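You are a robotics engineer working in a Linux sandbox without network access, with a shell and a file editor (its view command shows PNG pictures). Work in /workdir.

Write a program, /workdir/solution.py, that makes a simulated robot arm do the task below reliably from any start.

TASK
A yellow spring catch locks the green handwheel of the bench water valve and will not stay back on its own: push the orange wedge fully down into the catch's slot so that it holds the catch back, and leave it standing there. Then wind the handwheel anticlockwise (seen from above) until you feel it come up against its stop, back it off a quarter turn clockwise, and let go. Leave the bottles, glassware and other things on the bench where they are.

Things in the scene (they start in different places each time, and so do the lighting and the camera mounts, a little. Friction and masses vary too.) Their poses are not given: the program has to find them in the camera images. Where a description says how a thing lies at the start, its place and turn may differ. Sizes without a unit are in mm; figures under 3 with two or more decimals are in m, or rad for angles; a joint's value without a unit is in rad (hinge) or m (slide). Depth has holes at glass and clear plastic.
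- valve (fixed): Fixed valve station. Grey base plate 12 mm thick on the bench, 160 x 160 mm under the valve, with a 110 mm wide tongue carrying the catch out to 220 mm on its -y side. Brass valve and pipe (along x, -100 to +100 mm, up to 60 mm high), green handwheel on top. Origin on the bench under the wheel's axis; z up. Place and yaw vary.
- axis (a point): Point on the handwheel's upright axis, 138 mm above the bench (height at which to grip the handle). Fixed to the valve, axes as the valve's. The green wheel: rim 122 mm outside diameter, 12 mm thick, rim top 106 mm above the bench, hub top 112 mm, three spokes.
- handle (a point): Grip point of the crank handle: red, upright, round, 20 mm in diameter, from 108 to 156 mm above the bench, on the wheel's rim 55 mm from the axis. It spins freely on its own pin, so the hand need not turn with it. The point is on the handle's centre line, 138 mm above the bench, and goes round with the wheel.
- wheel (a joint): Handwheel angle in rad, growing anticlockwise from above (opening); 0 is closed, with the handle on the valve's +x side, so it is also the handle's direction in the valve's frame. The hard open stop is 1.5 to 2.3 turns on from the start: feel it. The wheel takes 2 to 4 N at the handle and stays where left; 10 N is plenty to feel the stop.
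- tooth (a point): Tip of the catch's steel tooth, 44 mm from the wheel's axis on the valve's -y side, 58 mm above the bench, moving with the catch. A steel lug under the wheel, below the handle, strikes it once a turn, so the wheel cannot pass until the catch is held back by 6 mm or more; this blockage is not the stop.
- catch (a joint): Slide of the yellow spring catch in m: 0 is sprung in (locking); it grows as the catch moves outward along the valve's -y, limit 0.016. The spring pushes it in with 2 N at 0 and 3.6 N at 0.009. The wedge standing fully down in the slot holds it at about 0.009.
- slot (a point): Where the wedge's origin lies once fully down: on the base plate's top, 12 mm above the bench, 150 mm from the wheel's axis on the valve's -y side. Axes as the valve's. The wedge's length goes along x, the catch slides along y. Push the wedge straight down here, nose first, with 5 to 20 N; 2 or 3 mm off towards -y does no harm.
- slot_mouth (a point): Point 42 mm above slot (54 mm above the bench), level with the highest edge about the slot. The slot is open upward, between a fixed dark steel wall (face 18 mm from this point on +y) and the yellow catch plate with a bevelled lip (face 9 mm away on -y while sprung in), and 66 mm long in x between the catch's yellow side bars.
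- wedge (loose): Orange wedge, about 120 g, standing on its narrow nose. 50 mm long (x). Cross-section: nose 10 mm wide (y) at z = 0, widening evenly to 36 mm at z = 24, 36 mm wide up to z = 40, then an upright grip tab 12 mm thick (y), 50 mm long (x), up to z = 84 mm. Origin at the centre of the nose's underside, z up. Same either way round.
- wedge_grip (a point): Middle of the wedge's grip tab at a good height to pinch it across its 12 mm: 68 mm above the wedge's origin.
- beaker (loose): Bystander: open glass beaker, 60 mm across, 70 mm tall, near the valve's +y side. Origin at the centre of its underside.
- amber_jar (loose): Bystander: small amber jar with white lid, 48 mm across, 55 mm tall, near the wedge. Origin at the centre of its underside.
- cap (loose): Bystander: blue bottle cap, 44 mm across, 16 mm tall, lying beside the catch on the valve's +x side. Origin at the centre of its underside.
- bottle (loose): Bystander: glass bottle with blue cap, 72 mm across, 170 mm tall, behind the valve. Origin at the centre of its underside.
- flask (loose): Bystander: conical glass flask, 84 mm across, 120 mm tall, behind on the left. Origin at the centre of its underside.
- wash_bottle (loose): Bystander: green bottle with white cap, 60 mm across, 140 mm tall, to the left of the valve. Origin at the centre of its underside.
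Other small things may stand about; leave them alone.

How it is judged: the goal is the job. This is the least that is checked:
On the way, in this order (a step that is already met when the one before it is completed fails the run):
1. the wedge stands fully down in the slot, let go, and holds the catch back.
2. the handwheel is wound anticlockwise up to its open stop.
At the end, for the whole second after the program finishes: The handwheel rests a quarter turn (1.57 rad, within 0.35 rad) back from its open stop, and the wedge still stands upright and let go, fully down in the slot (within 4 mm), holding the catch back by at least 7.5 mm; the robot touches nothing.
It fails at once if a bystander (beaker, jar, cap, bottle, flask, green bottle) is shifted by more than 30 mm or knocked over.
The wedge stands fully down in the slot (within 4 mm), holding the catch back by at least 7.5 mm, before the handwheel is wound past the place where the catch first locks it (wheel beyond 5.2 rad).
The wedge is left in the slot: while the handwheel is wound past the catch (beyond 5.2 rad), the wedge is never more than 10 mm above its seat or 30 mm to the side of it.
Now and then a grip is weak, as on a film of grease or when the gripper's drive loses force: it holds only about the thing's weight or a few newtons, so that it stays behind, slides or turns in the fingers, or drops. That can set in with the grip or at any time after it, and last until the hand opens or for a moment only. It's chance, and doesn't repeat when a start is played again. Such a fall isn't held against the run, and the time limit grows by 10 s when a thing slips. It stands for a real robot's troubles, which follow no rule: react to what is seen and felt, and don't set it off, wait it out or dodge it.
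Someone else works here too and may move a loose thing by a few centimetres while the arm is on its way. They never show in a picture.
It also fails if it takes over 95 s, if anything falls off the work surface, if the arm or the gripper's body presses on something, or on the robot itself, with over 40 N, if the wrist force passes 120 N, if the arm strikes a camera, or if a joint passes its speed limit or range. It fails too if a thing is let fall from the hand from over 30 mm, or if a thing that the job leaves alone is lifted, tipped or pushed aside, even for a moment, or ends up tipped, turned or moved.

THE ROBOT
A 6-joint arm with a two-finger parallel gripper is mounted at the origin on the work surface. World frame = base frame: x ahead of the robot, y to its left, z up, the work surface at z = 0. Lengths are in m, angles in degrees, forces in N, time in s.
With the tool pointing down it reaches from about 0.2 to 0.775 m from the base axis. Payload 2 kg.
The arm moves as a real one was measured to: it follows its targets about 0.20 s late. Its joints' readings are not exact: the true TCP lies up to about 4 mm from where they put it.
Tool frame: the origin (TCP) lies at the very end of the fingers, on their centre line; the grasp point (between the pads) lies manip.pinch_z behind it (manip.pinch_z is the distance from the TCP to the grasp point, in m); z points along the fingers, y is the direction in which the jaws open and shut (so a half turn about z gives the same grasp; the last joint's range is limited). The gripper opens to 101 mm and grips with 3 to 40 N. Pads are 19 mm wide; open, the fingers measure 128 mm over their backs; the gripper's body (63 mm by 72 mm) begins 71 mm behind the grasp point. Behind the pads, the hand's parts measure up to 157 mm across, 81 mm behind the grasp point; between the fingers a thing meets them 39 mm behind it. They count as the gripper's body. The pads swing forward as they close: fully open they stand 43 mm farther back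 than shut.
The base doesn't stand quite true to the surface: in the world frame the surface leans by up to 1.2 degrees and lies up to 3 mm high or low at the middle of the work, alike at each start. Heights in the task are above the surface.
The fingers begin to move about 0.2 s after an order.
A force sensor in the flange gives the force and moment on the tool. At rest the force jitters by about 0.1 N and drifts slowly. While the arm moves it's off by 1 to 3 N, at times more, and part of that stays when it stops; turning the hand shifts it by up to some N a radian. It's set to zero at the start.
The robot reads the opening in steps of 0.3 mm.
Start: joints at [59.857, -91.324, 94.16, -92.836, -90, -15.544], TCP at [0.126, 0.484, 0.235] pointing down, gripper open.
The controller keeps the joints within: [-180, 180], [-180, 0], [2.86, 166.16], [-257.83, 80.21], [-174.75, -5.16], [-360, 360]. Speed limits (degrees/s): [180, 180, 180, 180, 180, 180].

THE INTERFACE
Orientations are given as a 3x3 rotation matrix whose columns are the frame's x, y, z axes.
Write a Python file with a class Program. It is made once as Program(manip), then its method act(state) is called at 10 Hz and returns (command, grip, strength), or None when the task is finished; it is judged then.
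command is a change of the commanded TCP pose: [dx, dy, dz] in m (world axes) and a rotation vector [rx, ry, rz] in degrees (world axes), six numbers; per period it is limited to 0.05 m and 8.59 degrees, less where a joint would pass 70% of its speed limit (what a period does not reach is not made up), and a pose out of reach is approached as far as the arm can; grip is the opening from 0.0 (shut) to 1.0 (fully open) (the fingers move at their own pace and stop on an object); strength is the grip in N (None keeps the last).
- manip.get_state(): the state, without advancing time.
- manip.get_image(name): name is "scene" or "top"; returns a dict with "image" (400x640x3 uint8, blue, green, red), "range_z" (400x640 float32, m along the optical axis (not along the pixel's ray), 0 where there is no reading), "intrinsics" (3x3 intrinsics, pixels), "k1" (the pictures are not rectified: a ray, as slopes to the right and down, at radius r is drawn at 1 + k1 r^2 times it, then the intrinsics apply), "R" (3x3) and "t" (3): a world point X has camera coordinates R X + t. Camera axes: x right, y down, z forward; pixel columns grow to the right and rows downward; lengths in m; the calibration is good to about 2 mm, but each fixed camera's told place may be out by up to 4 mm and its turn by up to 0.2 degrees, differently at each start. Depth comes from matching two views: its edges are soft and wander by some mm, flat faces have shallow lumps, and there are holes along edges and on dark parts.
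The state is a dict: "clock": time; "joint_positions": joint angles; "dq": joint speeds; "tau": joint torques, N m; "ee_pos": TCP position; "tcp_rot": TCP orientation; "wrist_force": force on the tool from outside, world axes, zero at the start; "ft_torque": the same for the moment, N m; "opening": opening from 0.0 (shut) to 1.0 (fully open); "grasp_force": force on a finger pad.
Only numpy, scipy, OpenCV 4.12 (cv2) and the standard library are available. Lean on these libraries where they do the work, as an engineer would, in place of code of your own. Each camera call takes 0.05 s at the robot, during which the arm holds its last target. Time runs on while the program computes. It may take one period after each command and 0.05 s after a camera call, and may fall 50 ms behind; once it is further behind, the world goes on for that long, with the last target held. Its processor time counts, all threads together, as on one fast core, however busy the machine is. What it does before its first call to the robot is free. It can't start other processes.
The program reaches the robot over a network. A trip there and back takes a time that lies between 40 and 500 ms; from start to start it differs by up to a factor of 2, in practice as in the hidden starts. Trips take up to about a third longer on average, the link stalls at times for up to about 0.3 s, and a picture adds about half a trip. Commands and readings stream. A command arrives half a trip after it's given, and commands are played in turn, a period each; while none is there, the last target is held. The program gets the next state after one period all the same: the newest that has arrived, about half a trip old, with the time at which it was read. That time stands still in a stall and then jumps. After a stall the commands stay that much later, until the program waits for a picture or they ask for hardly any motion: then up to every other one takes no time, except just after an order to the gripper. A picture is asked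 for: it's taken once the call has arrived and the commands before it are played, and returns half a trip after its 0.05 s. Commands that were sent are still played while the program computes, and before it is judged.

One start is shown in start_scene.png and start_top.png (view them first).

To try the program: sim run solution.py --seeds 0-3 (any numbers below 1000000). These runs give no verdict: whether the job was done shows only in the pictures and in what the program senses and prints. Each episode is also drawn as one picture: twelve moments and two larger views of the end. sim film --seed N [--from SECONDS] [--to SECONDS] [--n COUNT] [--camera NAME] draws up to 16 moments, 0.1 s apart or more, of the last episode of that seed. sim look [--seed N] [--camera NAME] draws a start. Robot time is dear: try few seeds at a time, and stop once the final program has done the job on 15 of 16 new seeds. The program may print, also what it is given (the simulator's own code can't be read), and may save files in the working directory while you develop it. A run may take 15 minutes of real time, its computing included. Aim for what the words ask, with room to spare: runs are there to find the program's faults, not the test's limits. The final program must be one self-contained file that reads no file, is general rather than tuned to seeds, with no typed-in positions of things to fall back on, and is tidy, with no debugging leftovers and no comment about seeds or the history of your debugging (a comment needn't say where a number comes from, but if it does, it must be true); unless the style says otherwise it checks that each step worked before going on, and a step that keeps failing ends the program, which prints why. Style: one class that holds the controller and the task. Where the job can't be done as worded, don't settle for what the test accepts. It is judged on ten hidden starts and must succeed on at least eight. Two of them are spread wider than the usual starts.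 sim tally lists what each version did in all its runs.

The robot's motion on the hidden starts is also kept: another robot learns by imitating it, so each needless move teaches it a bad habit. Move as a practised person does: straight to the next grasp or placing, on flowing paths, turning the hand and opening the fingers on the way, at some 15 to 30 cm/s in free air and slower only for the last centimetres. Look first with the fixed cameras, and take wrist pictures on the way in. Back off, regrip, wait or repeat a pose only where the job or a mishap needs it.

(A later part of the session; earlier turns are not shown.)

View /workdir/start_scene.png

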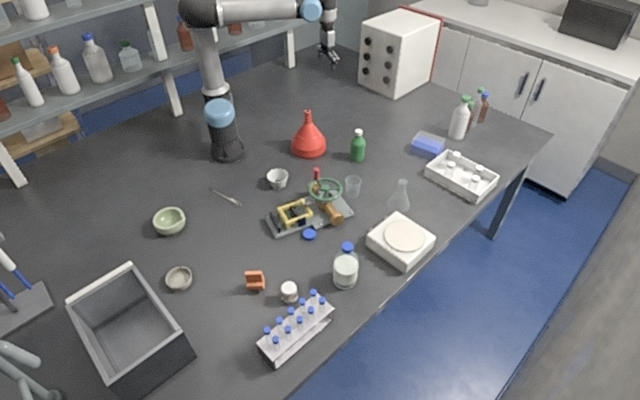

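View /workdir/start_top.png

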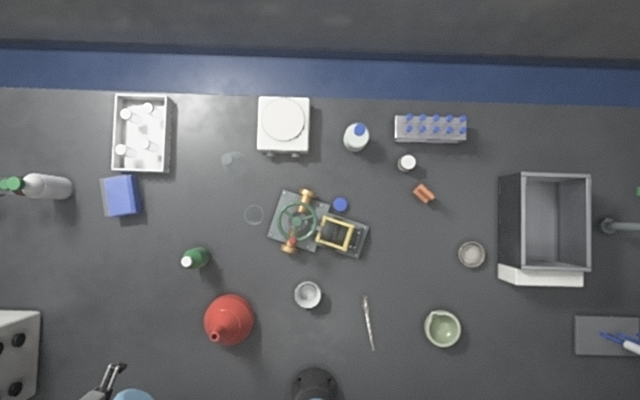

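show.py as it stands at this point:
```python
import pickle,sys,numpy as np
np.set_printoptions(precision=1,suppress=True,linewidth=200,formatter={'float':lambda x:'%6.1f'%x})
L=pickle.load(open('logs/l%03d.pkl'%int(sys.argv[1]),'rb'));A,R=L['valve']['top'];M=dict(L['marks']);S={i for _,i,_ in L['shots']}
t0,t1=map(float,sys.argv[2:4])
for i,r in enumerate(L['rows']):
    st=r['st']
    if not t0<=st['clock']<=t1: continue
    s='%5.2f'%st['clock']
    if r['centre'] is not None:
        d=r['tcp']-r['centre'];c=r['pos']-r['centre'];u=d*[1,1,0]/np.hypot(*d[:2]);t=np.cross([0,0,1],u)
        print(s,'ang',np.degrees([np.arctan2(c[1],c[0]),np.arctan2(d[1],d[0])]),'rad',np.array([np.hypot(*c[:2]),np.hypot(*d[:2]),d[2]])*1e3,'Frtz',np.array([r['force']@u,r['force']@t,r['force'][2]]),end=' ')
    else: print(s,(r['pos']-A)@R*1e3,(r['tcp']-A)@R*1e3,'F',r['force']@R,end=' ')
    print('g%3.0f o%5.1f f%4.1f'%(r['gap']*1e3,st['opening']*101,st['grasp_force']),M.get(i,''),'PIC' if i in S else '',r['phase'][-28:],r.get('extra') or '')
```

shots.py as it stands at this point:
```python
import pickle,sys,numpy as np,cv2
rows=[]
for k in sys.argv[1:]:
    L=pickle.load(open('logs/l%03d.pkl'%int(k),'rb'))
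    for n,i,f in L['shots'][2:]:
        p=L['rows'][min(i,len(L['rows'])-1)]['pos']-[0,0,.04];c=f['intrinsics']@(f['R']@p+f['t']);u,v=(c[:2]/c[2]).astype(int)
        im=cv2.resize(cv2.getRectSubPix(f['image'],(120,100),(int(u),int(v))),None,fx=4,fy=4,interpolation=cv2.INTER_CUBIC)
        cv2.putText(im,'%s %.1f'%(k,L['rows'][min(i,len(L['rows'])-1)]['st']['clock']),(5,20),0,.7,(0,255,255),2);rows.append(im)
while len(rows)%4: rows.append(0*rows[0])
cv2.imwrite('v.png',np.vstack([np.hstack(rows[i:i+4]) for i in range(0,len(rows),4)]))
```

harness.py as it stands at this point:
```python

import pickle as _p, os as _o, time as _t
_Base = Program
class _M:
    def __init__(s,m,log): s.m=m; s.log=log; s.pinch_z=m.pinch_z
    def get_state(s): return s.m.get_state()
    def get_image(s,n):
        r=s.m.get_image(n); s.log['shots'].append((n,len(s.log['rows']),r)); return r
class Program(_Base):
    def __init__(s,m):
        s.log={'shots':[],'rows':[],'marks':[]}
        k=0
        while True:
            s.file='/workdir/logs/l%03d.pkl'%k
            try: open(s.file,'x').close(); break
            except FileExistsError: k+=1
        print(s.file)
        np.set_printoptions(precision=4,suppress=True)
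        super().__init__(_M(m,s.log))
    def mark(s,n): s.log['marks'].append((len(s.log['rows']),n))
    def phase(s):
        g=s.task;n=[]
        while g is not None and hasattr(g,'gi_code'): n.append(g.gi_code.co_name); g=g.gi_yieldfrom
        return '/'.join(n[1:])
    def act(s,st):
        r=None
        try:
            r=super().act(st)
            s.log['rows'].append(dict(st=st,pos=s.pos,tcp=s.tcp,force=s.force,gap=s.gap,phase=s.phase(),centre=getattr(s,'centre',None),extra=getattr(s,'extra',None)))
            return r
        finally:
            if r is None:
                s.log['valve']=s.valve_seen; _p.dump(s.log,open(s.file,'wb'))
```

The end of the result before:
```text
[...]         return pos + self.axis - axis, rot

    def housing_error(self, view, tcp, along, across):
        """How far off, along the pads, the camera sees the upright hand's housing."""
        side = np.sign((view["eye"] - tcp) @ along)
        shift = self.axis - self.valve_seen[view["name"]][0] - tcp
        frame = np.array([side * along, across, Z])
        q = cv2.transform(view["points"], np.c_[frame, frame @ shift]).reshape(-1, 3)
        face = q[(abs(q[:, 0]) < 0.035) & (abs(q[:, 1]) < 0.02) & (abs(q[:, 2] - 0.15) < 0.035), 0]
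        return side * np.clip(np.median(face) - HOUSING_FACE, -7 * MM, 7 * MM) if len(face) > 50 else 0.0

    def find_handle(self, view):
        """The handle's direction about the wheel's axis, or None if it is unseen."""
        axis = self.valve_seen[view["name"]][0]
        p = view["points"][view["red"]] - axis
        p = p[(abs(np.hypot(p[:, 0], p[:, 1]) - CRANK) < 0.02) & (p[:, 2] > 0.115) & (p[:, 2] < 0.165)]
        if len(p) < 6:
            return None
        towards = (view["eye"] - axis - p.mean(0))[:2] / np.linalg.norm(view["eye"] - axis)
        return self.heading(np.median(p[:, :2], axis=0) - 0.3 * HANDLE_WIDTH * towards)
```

```bash
cd /workdir; sed -n 288,470p solution.py | grep -n "print\|DBG"; md5sum solution.py; sim run solution.py --seeds 100-107
```

```text
39:        print("The wedge is not fully down in the slot.")
51:                    print("The catch still blocks the wheel.")
66:            print("The handle has slipped; taking it again.")
68b6c8e1dbf468871646cd1c485c1699  solution.py
seed 100: ran (30.97 s, 0.18 s of it while the program computed)
  peaks (forces smoothed over 0.04 s; joint_speed as a share of its limit): {'wrist_N': 28.68, 'joint_speed': 0.53}
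  printed:
    Done: the wedge holds the catch and the wheel is a quarter turn off its stop.
seed 101: ran (30.95 s, 0.51 s of it while the program computed)
  peaks (forces smoothed over 0.04 s; joint_speed as a share of its limit): {'wrist_N': 30.06, 'joint_speed': 0.36}
  printed:
    Done: the wedge holds the catch and the wheel is a quarter turn off its stop.
seed 102: ran (36.73 s, 0.14 s of it while the program computed)
  peaks (forces smoothed over 0.04 s; joint_speed as a share of its limit): {'wrist_N': 29.16, 'joint_speed': 0.38}
  printed:
    Done: the wedge holds the catch and the wheel is a quarter turn off its stop.
seed 103: ran (35.68 s, 0.31 s of it while the program computed)
  peaks (forces smoothed over 0.04 s; joint_speed as a share of its limit): {'wrist_N': 26.33, 'joint_speed': 0.4}
  printed:
    Done: the wedge holds the catch and the wheel is a quarter turn off its stop.
seed 104: ran (37.75 s, 0.21 s of it while the program computed)
  peaks (forces smoothed over 0.04 s; joint_speed as a share of its limit): {'wrist_N': 30.79, 'joint_speed': 0.3}
  printed:
    Done: the wedge holds the catch and the wheel is a quarter turn off its stop.
seed 105: ran (31.85 s, 0.36 s of it while the program computed)
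  peaks (forces smoothed over 0.04 s; joint_speed as a share of its limit): {'wrist_N': 35.77, 'joint_speed': 0.4}
  printed:
    Done: the wedge holds the catch and the wheel is a quarter turn off its stop.
seed 106: ran (31.58 s, 0.17 s of it while the program computed)
  peaks (forces smoothed over 0.04 s; joint_speed as a share of its limit): {'wrist_N': 33.38, 'joint_speed': 0.41}
  printed:
    Done: the wedge holds the catch and the wheel is a quarter turn off its stop.
seed 107: ran (29.12 s, 0.17 s of it while the program computed)
  peaks (forces smoothed over 0.04 s; joint_speed as a share of its limit): {'wrist_N': 28.71, 'joint_speed': 0.3}
  printed:
    Done: the wedge holds the catch and the wheel is a quarter turn off its stop.
seed 100 drawn, picture: /workdir/pics/film_42_100.png
seed 101 drawn, picture: /workdir/pics/film_42_101.png
seed 102 drawn, picture: /workdir/pics/film_42_102.png
seed 103 drawn, picture: /workdir/pics/film_42_103.png
seed 104 drawn, picture: /workdir/pics/film_42_104.png
seed 105 drawn, picture: /workdir/pics/film_42_105.png
seed 106 drawn, picture: /workdir/pics/film_42_106.png
seed 107 drawn, picture: /workdir/pics/film_42_107.png
8 run
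```

```bash
cd /workdir; sim run solution.py --seeds 108-115; cat > sheet.py <<'E'
import cv2,glob,numpy as np
for name,seeds in(('v.png',range(100,108)),('v2.png',range(108,116))):
    T=[]
    for s in seeds:
        im=cv2.imread(glob.glob('pics/film_*_%d.png'%s)[0])
        a=cv2.resize(im[50:190,60:260],(500,350),interpolation=cv2.INTER_CUBIC);b=cv2.resize(im[775:1055,720:1120],(500,350),interpolation=cv2.INTER_CUBIC)
        cv2.putText(a,str(s),(5,25),0,.8,(0,255,255),2);T.append(np.hstack([a,b]))
    cv2.imwrite(name,np.vstack([np.hstack(T[i:i+2]) for i in(0,2,4,6)]))
E
python3 sheet.py
```

View /workdir/v.png

View /workdir/v2.png

```text
seed 108: ran (31.75 s, 0.17 s of it while the program computed)
  peaks (forces smoothed over 0.04 s; joint_speed as a share of its limit): {'wrist_N': 26.03, 'joint_speed': 0.35}
  printed:
    Done: the wedge holds the catch and the wheel is a quarter turn off its stop.
seed 109: ran (36.43 s, 0.17 s of it while the program computed)
  peaks (forces smoothed over 0.04 s; joint_speed as a share of its limit): {'wrist_N': 87.25, 'joint_speed': 0.31}
  printed:
    Done: the wedge holds the catch and the wheel is a quarter turn off its stop.
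seed 110: ran (32.72 s, 0.16 s of it while the program computed)
  peaks (forces smoothed over 0.04 s; joint_speed as a share of its limit): {'wrist_N': 26.81, 'joint_speed': 0.42}
  printed:
    Done: the wedge holds the catch and the wheel is a quarter turn off its stop.
seed 111: ran (40.33 s, 0.18 s of it while the program computed)
  peaks (forces smoothed over 0.04 s; joint_speed as a share of its limit): {'wrist_N': 29.7, 'joint_speed': 0.31}
  printed:
    The wedge has slipped out of the fingers.
    Done: the wedge holds the catch and the wheel is a quarter turn off its stop.
seed 112: ran (33.67 s, 0.26 s of it while the program computed)
  peaks (forces smoothed over 0.04 s; joint_speed as a share of its limit): {'wrist_N': 28.52, 'joint_speed': 0.29}
  printed:
    Done: the wedge holds the catch and the wheel is a quarter turn off its stop.
seed 113: ran (31.87 s, 0.2 s of it while the program computed)
  peaks (forces smoothed over 0.04 s; joint_speed as a share of its limit): {'wrist_N': 29.98, 'joint_speed': 0.37}
  printed:
    Done: the wedge holds the catch and the wheel is a quarter turn off its stop.
seed 114: stopped at 19.59 s: the force at the wrist passed 120 N (19.59 s, 0.31 s of it while the program computed)
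  peaks (forces smoothed over 0.04 s; joint_speed as a share of its limit): {'wrist_N': 120.52, 'joint_speed': 0.57}
  printed:
    The wedge did not go home.
    The wedge did not go home.
seed 115: ran (38.85 s, 0.2 s of it while the program computed)
  peaks (forces smoothed over 0.04 s; joint_speed as a share of its limit): {'wrist_N': 26.05, 'joint_speed': 0.36}
  printed:
    Done: the wedge holds the catch and the wheel is a quarter turn off its stop.
seed 108 drawn, picture: /workdir/pics/film_50_108.png
seed 109 drawn, picture: /workdir/pics/film_50_109.png
seed 110 drawn, picture: /workdir/pics/film_50_110.png
seed 111 drawn, picture: /workdir/pics/film_50_111.png
seed 112 drawn, picture: /workdir/pics/film_50_112.png
seed 113 drawn, picture: /workdir/pics/film_50_113.png
seed 114 drawn, picture: /workdir/pics/film_50_114.png
seed 115 drawn, picture: /workdir/pics/film_50_115.png
8 run
```

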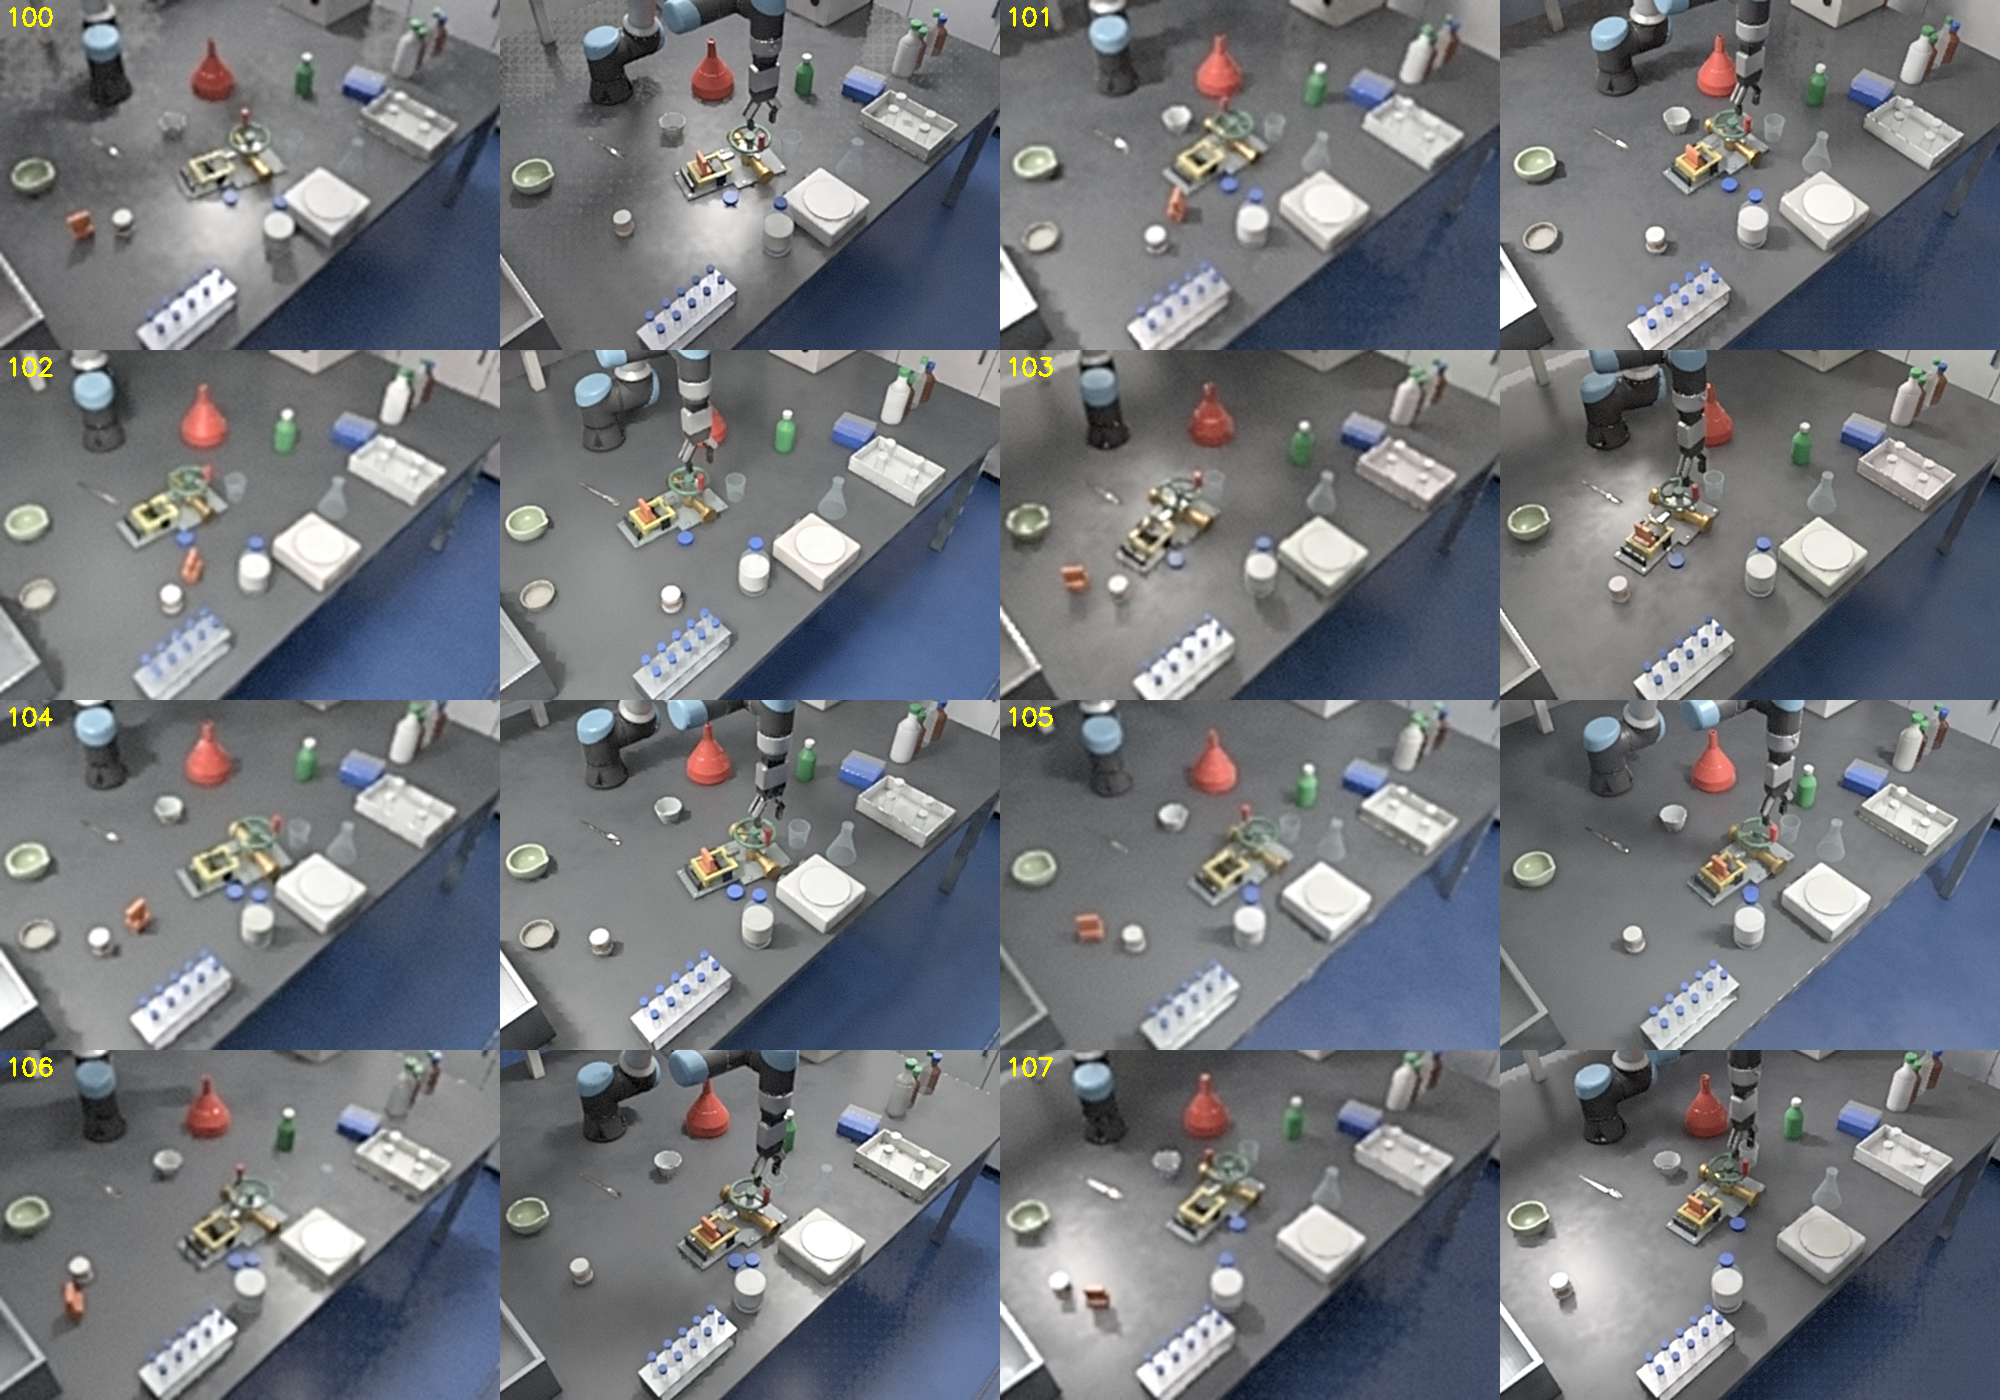

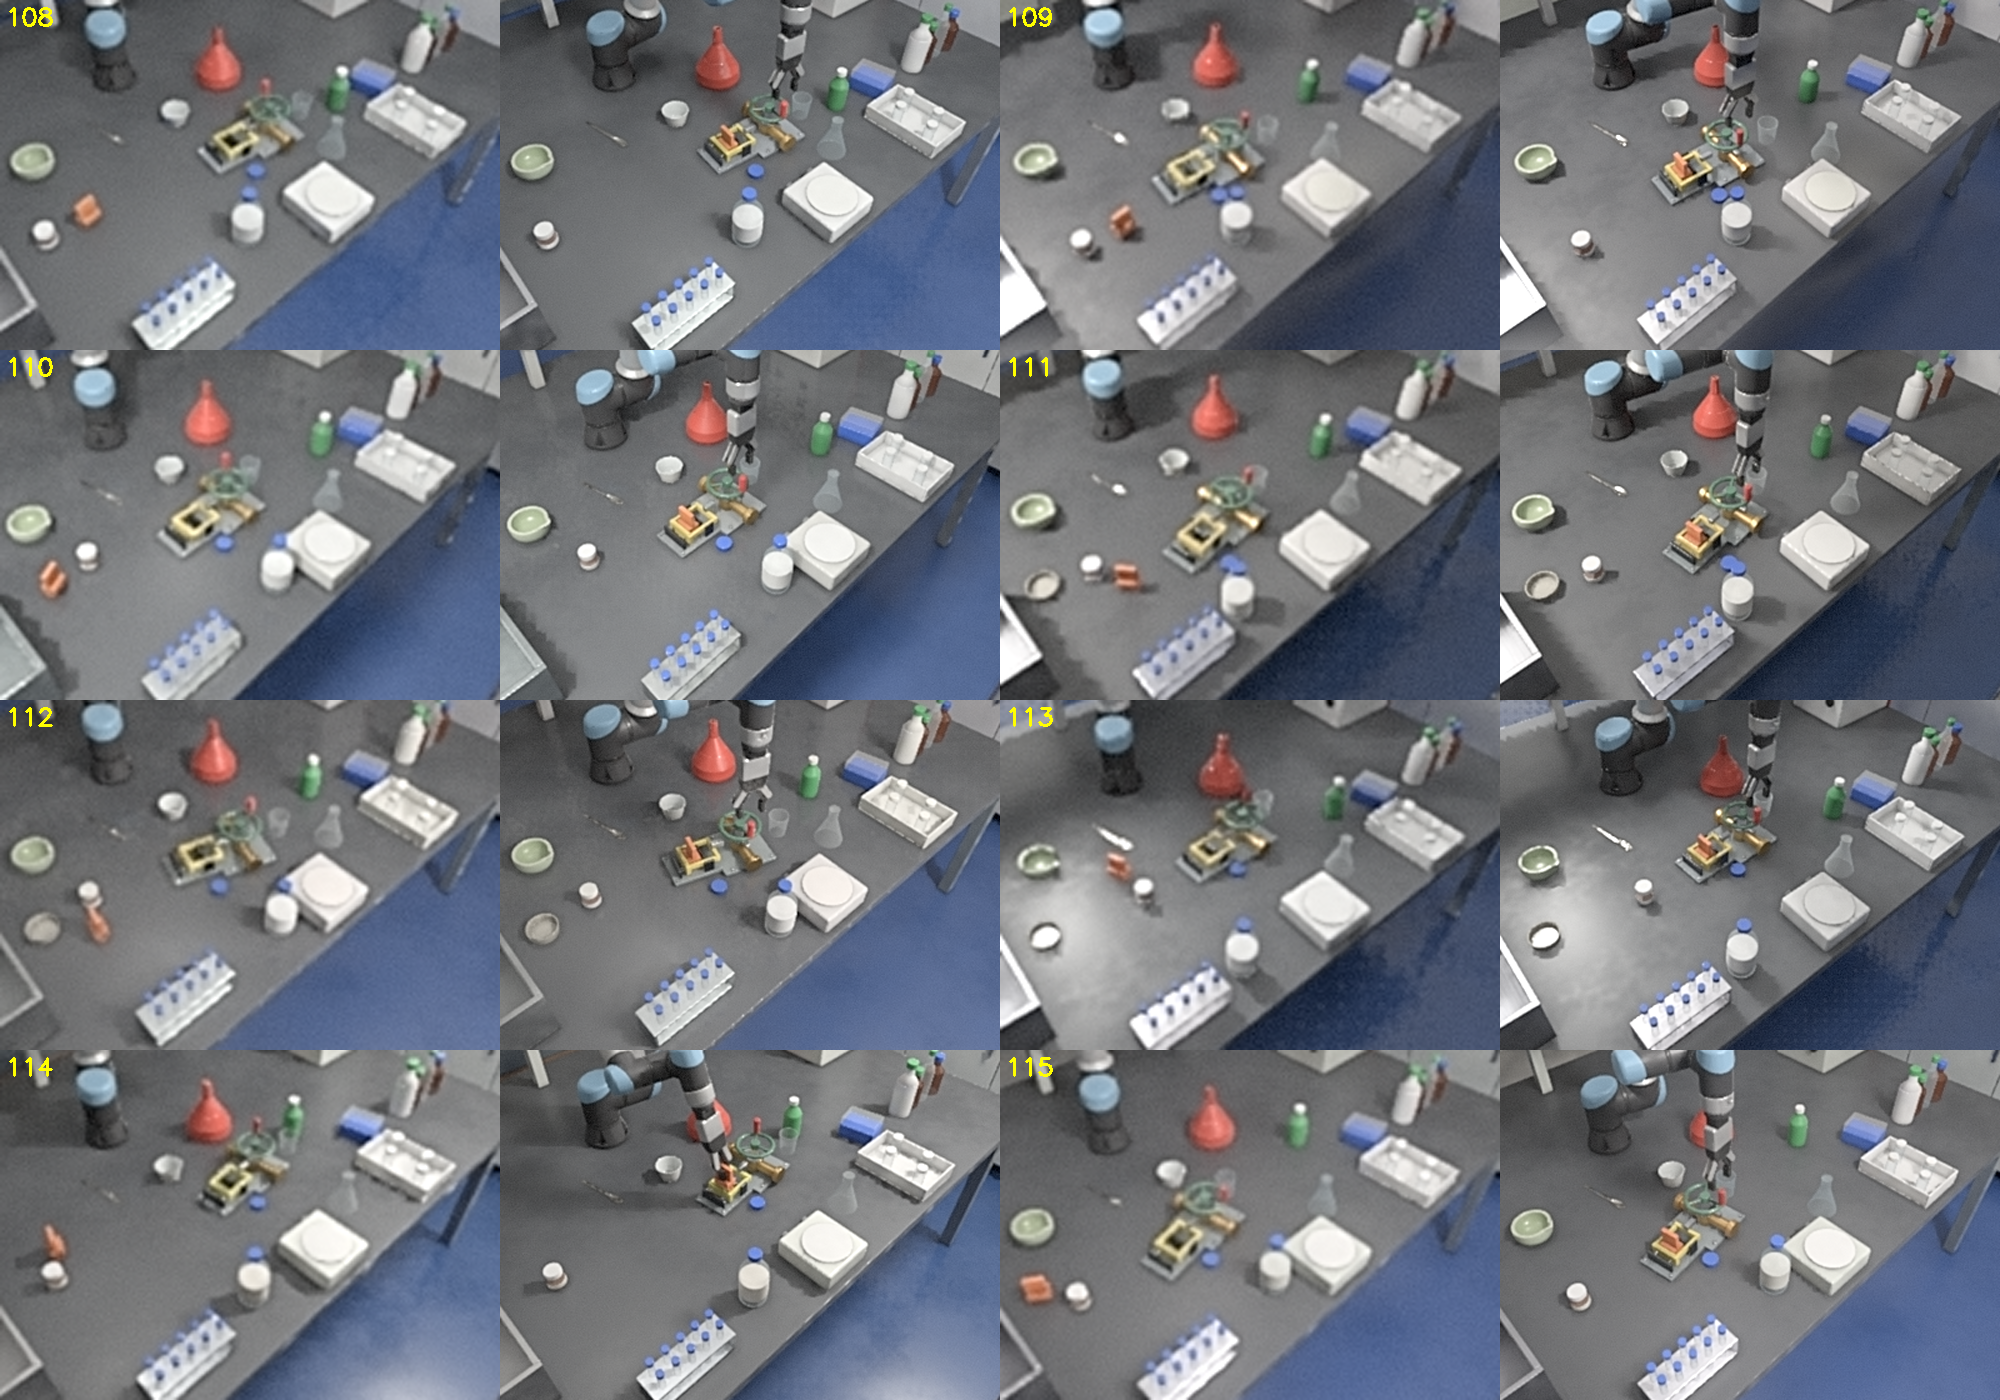

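```bash
cd /workdir; sim film --seed 114 --from 8.5 --to 19.5 --n 12; cp pics/part_*_114.png p114.png; cat sol_dbg.py harness.py > dev.py; sed -i 's/^            if r is None:/            if r is None or (len(s.log["rows"])%10==0 and s.force[2]>20) or s.force[2]>70:/' dev.py; sim run dev.py --seeds 109,114 | grep -v drawn
```

```text
picture: /workdir/pics/part_3_114.png
seed 109: ran (37.12 s, 0.23 s of it while the program computed)
  peaks (forces smoothed over 0.04 s; joint_speed as a share of its limit): {'wrist_N': 102.84, 'joint_speed': 0.31}
  printed:
    /workdir/logs/l024.pkl
    face 198 0.020328563
    held [-0.8572  0.29   -9.9548] 2.619355690094548
    push [ 0.1118  0.6149 -3.3274] [-2.4293  4.8609  9.3825]
    seated [-4.4356  4.1635 -2.808 ] [ 0.5308 -3.8333 57.1649]
    stop 2.046170492319344 28.212255735002575 [  1.2383   0.5962 123.6111]
    final 1.5350120460554333 -0.009328335886460381
    seated [-3.2914  4.0654 -2.7698] [-1.8134 -4.9403 57.0536]
    Done: the wedge holds the catch and the wheel is a quarter turn off its stop.
seed 114: ran (33.59 s, 0.19 s of it while the program computed)
  peaks (forces smoothed over 0.04 s; joint_speed as a share of its limit): {'wrist_N': 30.79, 'joint_speed': 0.57}
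  printed:
    /workdir/logs/l023.pkl
    face 149 0.013934811
    held [  3.233    1.5008 -14.1347] -5.994843785201282
    push [0.0056 0.5494 0.4223] [-4.2001  4.0631 13.6374]
    seated [-0.1889  4.6802 -1.2299] [ 1.4936 -7.6801 56.7591]
    stop 1.9152095670513696 27.512801531310643 [ -1.0734  -0.0989 123.5974]
    final 1.5649685461030902 0.19709402175854224
    seated [-0.8606  3.1845 -4.5366] [-2.7206 -3.6973 57.1116]
    Done: the wedge holds the catch and the wheel is a quarter turn off its stop.
2 run
```

```bash
cd /workdir; python3 show.py 24 8.5 14 | cut -c1-130;  python3 show.py 23 9 13 | cut -c1-130; python3 shots.py 23 24
```

View /workdir/p114.png

View /workdir/v.png

```text
 8.55 [  27.8 -245.2  133.0] [  47.3 -315.2  132.1] F [   1.4   -0.3   -2.1] g  0 o 11.1 f35.8   eat_wedge/insert_wedge/glide 
 8.65 [  22.8 -227.1  133.0] [  43.1 -300.0  132.7] F [   0.5   -2.2   -1.9] g  0 o 11.1 f35.8   eat_wedge/insert_wedge/glide 
 8.74 [  18.0 -209.8  133.0] [  39.0 -284.8  132.8] F [   1.0   -1.9   -2.4] g  0 o 11.1 f35.8   eat_wedge/insert_wedge/glide 
 8.85 [  13.5 -193.7  133.0] [  33.8 -265.8  133.0] F [   0.8   -0.9   -2.4] g  0 o 11.1 f35.8   eat_wedge/insert_wedge/glide 
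 8.94 [   9.6 -179.3  133.0] [  29.3 -249.4  133.0] F [   0.5   -1.3   -0.8] g  0 o 11.1 f35.8   eat_wedge/insert_wedge/glide 
 9.05 [   6.3 -167.3  133.0] [  24.0 -230.1  133.0] F [   0.0   -0.2   -2.9] g  0 o 11.1 f35.8   eat_wedge/insert_wedge/glide 
 9.14 [   3.7 -158.1  133.0] [  19.6 -214.4  133.0] F [   2.4   -1.3   -2.8] g  0 o 11.1 f35.8   eat_wedge/insert_wedge/glide 
 9.24 [   2.1 -152.1  133.0] [  15.1 -198.3  133.0] F [   1.7   -1.4   -1.3] g  0 o 11.1 f35.8   eat_wedge/insert_wedge/glide 
 9.35 [   1.5 -150.0  133.0] [  10.8 -182.8  133.0] F [   0.8   -1.2   -1.6] g  0 o 11.1 f35.8   eat_wedge/insert_wedge/glide 
 9.44 [   1.5 -150.0  133.0] [   7.6 -171.6  133.0] F [   1.3   -2.4   -2.1] g  0 o 11.1 f35.8   at_wedge/insert_wedge/settle 
 9.54 [   1.5 -150.0  133.0] [   4.9 -162.0  132.9] F [   2.1   -1.8   -1.4] g  0 o 11.1 f35.8   at_wedge/insert_wedge/settle 
 9.65 [   1.5 -150.0  133.0] [   3.0 -155.2  133.0] F [   1.2   -1.1   -1.5] g  0 o 11.1 f35.8   at_wedge/insert_wedge/settle 
 9.74 [  -0.6 -150.2  130.0] [   2.1 -152.2  132.9] F [   0.4    0.8   -0.0] g  0 o 11.1 f35.8  PIC edge/insert_wedge/push_wedge 
10.07 [  -1.4 -150.3  124.0] [   1.4 -150.1  132.9] F [   0.9   -0.3   -0.0] g  0 o 11.1 f35.8   edge/insert_wedge/push_wedge 
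10.17 [  -1.8 -150.3  116.0] [   1.2 -150.1  132.5] F [   1.0   -0.4    0.1] g  0 o 11.1 f35.8   edge/insert_wedge/push_wedge 
10.26 [  -1.9 -150.3  108.0] [   0.3 -150.1  130.8] F [   0.3   -0.1   -0.1] g  0 o 11.1 f35.8   edge/insert_wedge/push_wedge 
10.36 [  -1.9 -150.3  100.0] [  -0.6 -150.2  126.9] F [   1.2   -0.7   -0.4] g  0 o 11.1 f35.8   edge/insert_wedge/push_wedge 
10.39 [  -2.0 -150.3   92.0] [  -0.9 -150.3  125.0] F [   1.1   -0.2    0.1] g  0 o 11.1 f35.8   edge/insert_wedge/push_wedge 
10.57 [  -2.0 -150.3   84.0] [  -1.8 -150.2  113.6] F [   0.6   -0.2   -0.4] g  0 o 11.1 f35.8   edge/insert_wedge/push_wedge 
10.67 [  -2.0 -150.3   78.2] [  -1.8 -150.3  108.8] F [  -0.2   -0.2    0.0] g  0 o 11.1 f35.8   edge/insert_wedge/push_wedge 
10.76 [  -2.0 -150.3   74.3] [  -1.9 -150.3  103.3] F [   0.0   -0.0    0.3] g  0 o 11.1 f35.8   edge/insert_wedge/push_wedge 
10.79 [  -2.0 -150.3   71.7] [  -1.9 -150.3  100.9] F [  -0.2   -0.4    1.2] g  0 o 11.1 f35.9   edge/insert_wedge/push_wedge 
10.79 [  -2.0 -150.3   71.7] [  -1.9 -150.3  100.9] F [  -0.2   -0.4    1.2] g  0 o 11.1 f35.9   edge/insert_wedge/push_wedge 
11.07 [  -2.0 -150.3   69.8] [   0.0 -150.8   86.5] F [   0.4    4.5    0.3] g  0 o 11.1 f36.7   edge/insert_wedge/push_wedge 
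11.17 [  -2.0 -150.3   68.6] [  -1.9 -149.8   79.9] F [   0.9    2.9    3.2] g  0 o 11.1 f36.9   edge/insert_wedge/push_wedge 
11.25 [  -2.0 -150.3   67.8] [  -1.8 -149.8   77.2] F [   0.6    3.7    3.9] g  0 o 11.1 f36.9   edge/insert_wedge/push_wedge 
11.36 [  -2.0 -150.3   67.2] [  -1.8 -149.8   74.0] F [   0.9    4.3    3.5] g  0 o 11.1 f36.9   edge/insert_wedge/push_wedge 
11.44 [  -2.0 -150.3   66.8] [  -2.0 -149.7   71.9] F [   0.8    3.9    0.9] g  0 o 11.1 f36.5   edge/insert_wedge/push_wedge 
11.57 [  -2.0 -150.3   66.4] [  -2.1 -149.6   69.6] F [   0.9    4.7    1.2] g  0 o 11.1 f36.5   edge/insert_wedge/push_wedge 
11.67 [  -2.0 -150.3   66.0] [  -2.1 -149.7   68.5] F [   0.7    3.9    0.7] g  0 o 11.1 f36.5   edge/insert_wedge/push_wedge 
11.75 [  -2.0 -150.3   65.6] [  -2.0 -149.6   67.8] F [   0.8    4.0    0.9] g  0 o 11.1 f36.5   edge/insert_wedge/push_wedge 
11.87 [  -2.0 -150.3   65.2] [  -2.0 -149.7   67.1] F [   1.1    4.2    1.5] g  0 o 11.1 f36.5   edge/insert_wedge/push_wedge 
11.97 [  -2.0 -150.3   64.8] [  -2.1 -149.6   66.6] F [   1.2    4.0    1.1] g  0 o 11.1 f36.5   edge/insert_wedge/push_wedge 
12.05 [  -2.0 -150.3   64.4] [  -2.1 -149.6   66.2] F [   1.1    3.9    1.5] g  0 o 11.1 f36.5   edge/insert_wedge/push_wedge 
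12.17 [  -2.0 -150.3   64.0] [  -2.0 -149.7   65.7] F [   0.5    3.7    1.5] g  0 o 11.1 f36.5   edge/insert_wedge/push_wedge 
12.27 [  -2.0 -150.3   63.6] [  -2.1 -149.7   65.3] F [   0.5    3.6    1.2] g  0 o 11.1 f36.5   edge/insert_wedge/push_wedge 
12.36 [  -2.0 -150.3   63.2] [  -2.0 -149.6   65.0] F [   0.8    4.1    1.6] g  0 o 11.1 f36.5   edge/insert_wedge/push_wedge 
12.47 [  -2.0 -150.3   62.8] [  -2.0 -149.7   64.5] F [   0.6    3.7    1.6] g  0 o 11.1 f36.5   edge/insert_wedge/push_wedge 
12.56 [  -2.0 -150.3   62.4] [  -2.0 -149.7   64.2] F [   0.6    4.0    1.8] g  0 o 11.1 f36.5   edge/insert_wedge/push_wedge 
12.67 [  -2.0 -150.3   62.0] [  -2.0 -149.6   63.7] F [   0.6    4.1    1.7] g  0 o 11.1 f36.5   edge/insert_wedge/push_wedge 
12.77 [  -2.0 -150.3   61.6] [  -2.0 -149.7   63.3] F [   0.7    4.0    1.6] g  0 o 11.1 f36.5   edge/insert_wedge/push_wedge 
12.86 [  -2.0 -150.3   61.2] [  -2.0 -149.7   63.0] F [   0.2    4.0    1.6] g  0 o 11.1 f36.5   edge/insert_wedge/push_wedge 
12.96 [  -2.0 -150.3   60.8] [  -2.0 -149.7   62.5] F [   0.8    4.0    1.6] g  0 o 11.1 f36.5   edge/insert_wedge/push_wedge 
13.04 [  -2.0 -150.3   60.4] [  -2.0 -149.6   62.2] F [   0.4    4.0    1.7] g  0 o 11.1 f36.5   edge/insert_wedge/push_wedge 
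13.16 [  -2.0 -150.3   60.0] [  -2.0 -149.7   61.8] F [  -0.5    4.6    4.0] g  0 o 11.1 f36.9   edge/insert_wedge/push_wedge 
13.26 [  -2.0 -150.3   61.5] [  -1.9 -149.7   61.7] F [  -2.4    4.9    9.4] g  0 o 11.1 f37.8   edge/insert_wedge/push_wedge 
13.35 [  -2.0 -150.3   61.5] [  -1.9 -149.8   61.6] F [  -4.4    5.3   14.1] g 44 o 11.1 f38.5   seat_wedge/release 
13.46 [  -2.0 -150.3   61.5] [  -1.7 -149.8   61.5] F [  -5.9    5.3   19.0] g 44 o 11.1 f39.3   seat_wedge/release 
13.57 ang [ -95.6  -95.5] rad [ 153.0  152.6  -61.5] Frtz [  -4.7   -4.6   17.4] g 52 o 11.1 f39.1   work_wheel/take_handle/glide 
13.66 ang [ -95.6  -95.5] rad [ 153.0  152.5  -61.5] Frtz [  -4.1   -2.0   10.3] g 52 o 11.1 f37.9   work_wheel/take_handle/glide 
13.77 ang [ -95.6  -95.6] rad [ 153.0  152.6  -61.4] Frtz [  -2.0    0.4    2.0] g 52 o 13.2 f 1.4   work_wheel/take_handle/glide 
13.86 ang [ -95.6  -95.7] rad [ 153.0  152.9  -61.3] Frtz [  -0.1    0.7    1.5] g 52 o 24.6 f 0.0   work_wheel/take_handle/glide 
13.97 ang [ -95.6  -95.7] rad [ 152.9  153.0  -58.3] Frtz [  -0.6    0.8    1.1] g 52 o 38.5 f 0.0   work_wheel/take_handle/glide 
 9.01 [ -21.8 -196.3  133.0] [ -58.4 -275.2  133.0] F [  -0.3    0.1   -0.4] g  0 o 11.1 f34.4   eat_wedge/insert_wedge/glide 
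 9.09 [ -14.2 -180.5  133.0] [ -49.2 -255.6  133.0] F [  -0.8   -1.2   -1.1] g  0 o 11.1 f34.4   eat_wedge/insert_wedge/glide 
 9.21 [  -8.0 -167.6  133.0] [ -37.1 -230.2  133.0] F [  -0.3   -0.5   -2.6] g  0 o 11.1 f34.4   eat_wedge/insert_wedge/glide 
 9.31 [  -3.4 -158.0  133.0] [ -27.8 -210.4  133.0] F [  -2.1    0.1   -1.0] g  0 o 11.1 f34.4   eat_wedge/insert_wedge/glide 
 9.41 [  -0.5 -151.9  133.0] [ -19.6 -193.0  132.9] F [  -0.2    0.4   -1.2] g  0 o 11.1 f34.4   eat_wedge/insert_wedge/glide 
 9.50 [   0.6 -149.8  133.0] [ -13.3 -179.4  132.9] F [  -1.8   -0.2   -1.1] g  0 o 11.1 f34.4   eat_wedge/insert_wedge/glide 
 9.61 [   0.6 -149.8  133.0] [  -7.3 -166.6  132.9] F [  -1.3    0.2   -2.0] g  0 o 11.1 f34.4   at_wedge/insert_wedge/settle 
 9.71 [   0.6 -149.8  133.0] [  -3.4 -158.2  132.9] F [  -1.3    0.3   -1.2] g  0 o 11.1 f34.4   at_wedge/insert_wedge/settle 
 9.81 [  -0.2 -150.7  130.0] [  -1.2 -153.4  132.9] F [   0.8    0.3   -1.1] g  0 o 11.1 f34.4  PIC edge/insert_wedge/push_wedge 
10.06 [  -0.4 -151.1  124.0] [   0.3 -150.2  132.8] F [   0.6   -0.4    0.2] g  0 o 11.1 f34.4   edge/insert_wedge/push_wedge 
10.17 [  -0.5 -151.3  116.0] [   0.3 -150.1  132.5] F [  -0.0   -0.5    0.3] g  0 o 11.1 f34.4   edge/insert_wedge/push_wedge 
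10.26 [  -0.6 -151.3  108.0] [   0.1 -150.4  130.6] F [   0.3   -0.1    0.1] g  0 o 11.1 f34.4   edge/insert_wedge/push_wedge 
10.36 [  -0.6 -151.3  100.0] [  -0.2 -150.8  126.4] F [   0.4   -0.8   -0.4] g  0 o 11.1 f34.4   edge/insert_wedge/push_wedge 
10.47 [  -0.6 -151.3   92.0] [  -0.4 -151.1  119.5] F [   0.6   -0.1   -0.5] g  0 o 11.1 f34.4   edge/insert_wedge/push_wedge 
10.57 [  -0.6 -151.3   84.0] [  -0.5 -151.2  112.1] F [  -0.6   -0.5   -0.1] g  0 o 11.1 f34.4   edge/insert_wedge/push_wedge 
10.67 [  -0.6 -151.3   78.2] [  -0.6 -151.3  104.4] F [  -1.0   -0.4    0.7] g  0 o 11.1 f34.4   edge/insert_wedge/push_wedge 
10.77 [  -0.6 -151.3   74.3] [  -0.5 -151.1   96.5] F [  -1.0    1.8    2.4] g  0 o 11.1 f34.8   edge/insert_wedge/push_wedge 
10.87 [  -0.6 -151.3   71.7] [  -0.5 -151.0   89.0] F [   0.3    3.4    2.7] g  0 o 11.1 f34.9   edge/insert_wedge/push_wedge 
10.97 [  -0.6 -151.3   69.8] [  -0.5 -150.9   82.6] F [   0.6    4.0    3.9] g  0 o 11.1 f35.0   edge/insert_wedge/push_wedge 
11.05 [  -0.6 -151.3   68.7] [  -0.5 -150.9   78.3] F [   0.6    3.7    4.7] g  0 o 11.1 f35.1   edge/insert_wedge/push_wedge 
11.16 [  -0.6 -151.3   67.9] [  -0.6 -150.8   74.2] F [   0.3    3.9    0.8] g  0 o 11.1 f34.7   edge/insert_wedge/push_wedge 
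11.27 [  -0.6 -151.3   67.3] [  -0.8 -150.8   71.3] F [   0.6    3.7    1.6] g  0 o 11.1 f34.8   edge/insert_wedge/push_wedge 
11.36 [  -0.6 -151.3   66.9] [  -0.7 -150.8   69.8] F [   0.9    4.1    1.4] g  0 o 11.1 f34.8   edge/insert_wedge/push_wedge 
11.47 [  -0.6 -151.3   66.5] [  -0.7 -150.8   68.5] F [   0.3    3.5    1.1] g  0 o 11.1 f34.8   edge/insert_wedge/push_wedge 
11.57 [  -0.6 -151.3   66.1] [  -0.7 -150.8   67.7] F [   0.7    3.7    1.0] g  0 o 11.1 f34.8   edge/insert_wedge/push_wedge 
11.67 [  -0.6 -151.3   65.7] [  -0.7 -150.8   67.1] F [   0.2    3.5    1.3] g  0 o 11.1 f34.8   edge/insert_wedge/push_wedge 
11.77 [  -0.6 -151.3   65.3] [  -0.7 -150.8   66.6] F [   0.6    3.4    1.3] g  0 o 11.1 f34.8   edge/insert_wedge/push_wedge 
11.86 [  -0.6 -151.3   64.9] [  -0.7 -150.8   66.2] F [   0.4    3.1    1.6] g  0 o 11.1 f34.8   edge/insert_wedge/push_wedge 
11.95 [  -0.6 -151.3   64.5] [  -0.7 -150.8   65.8] F [   0.6    3.2    1.6] g  0 o 11.1 f34.8   edge/insert_wedge/push_wedge 
12.06 [  -0.6 -151.3   64.2] [  -0.7 -150.8   65.5] F [  -1.4    3.8    6.9] g  0 o 11.1 f35.5   edge/insert_wedge/push_wedge 
12.17 [  -0.6 -151.3   65.2] [  -0.5 -150.8   65.4] F [  -4.2    4.1   13.6] g  0 o 11.1 f36.7   edge/insert_wedge/push_wedge 
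12.26 [  -0.6 -151.3   65.2] [  -0.5 -150.8   65.4] F [  -6.1    4.6   19.5] g 44 o 11.1 f37.5   seat_wedge/release 
12.37 [  -0.6 -151.3   65.2] [  -0.4 -150.9   65.4] F [  -5.6    4.5   17.7] g 44 o 11.1 f37.3   seat_wedge/release 
12.46 ang [ -83.5  -83.5] rad [ 153.0  152.6  -57.6] Frtz [  -4.0   -3.0   11.7] g 52 o 11.1 f36.4   work_wheel/take_handle/glide 
12.57 ang [ -83.5  -83.5] rad [ 153.0  152.6  -57.7] Frtz [  -1.8    0.1    4.1] g 52 o 14.2 f 1.6   work_wheel/take_handle/glide 
12.66 ang [ -83.5  -83.5] rad [ 153.0  153.0  -57.4] Frtz [  -0.4    0.1    1.4] g 52 o 25.7 f 0.0   work_wheel/take_handle/glide 
12.77 ang [ -83.5  -83.6] rad [ 153.0  153.0  -54.2] Frtz [   0.4    0.8    1.4] g 52 o 39.2 f 0.0   work_wheel/take_handle/glide 
12.87 ang [ -83.5  -83.6] rad [ 152.9  153.1  -46.5] Frtz [  -0.0   -0.1    1.0] g 52 o 51.3 f 0.0   work_wheel/take_handle/glide 
12.97 ang [ -83.8  -83.5] rad [ 147.7  153.1  -34.1] Frtz [   0.3    1.4    0.6] g 52 o 52.0 f 0.0   work_wheel/take_handle/glide
```

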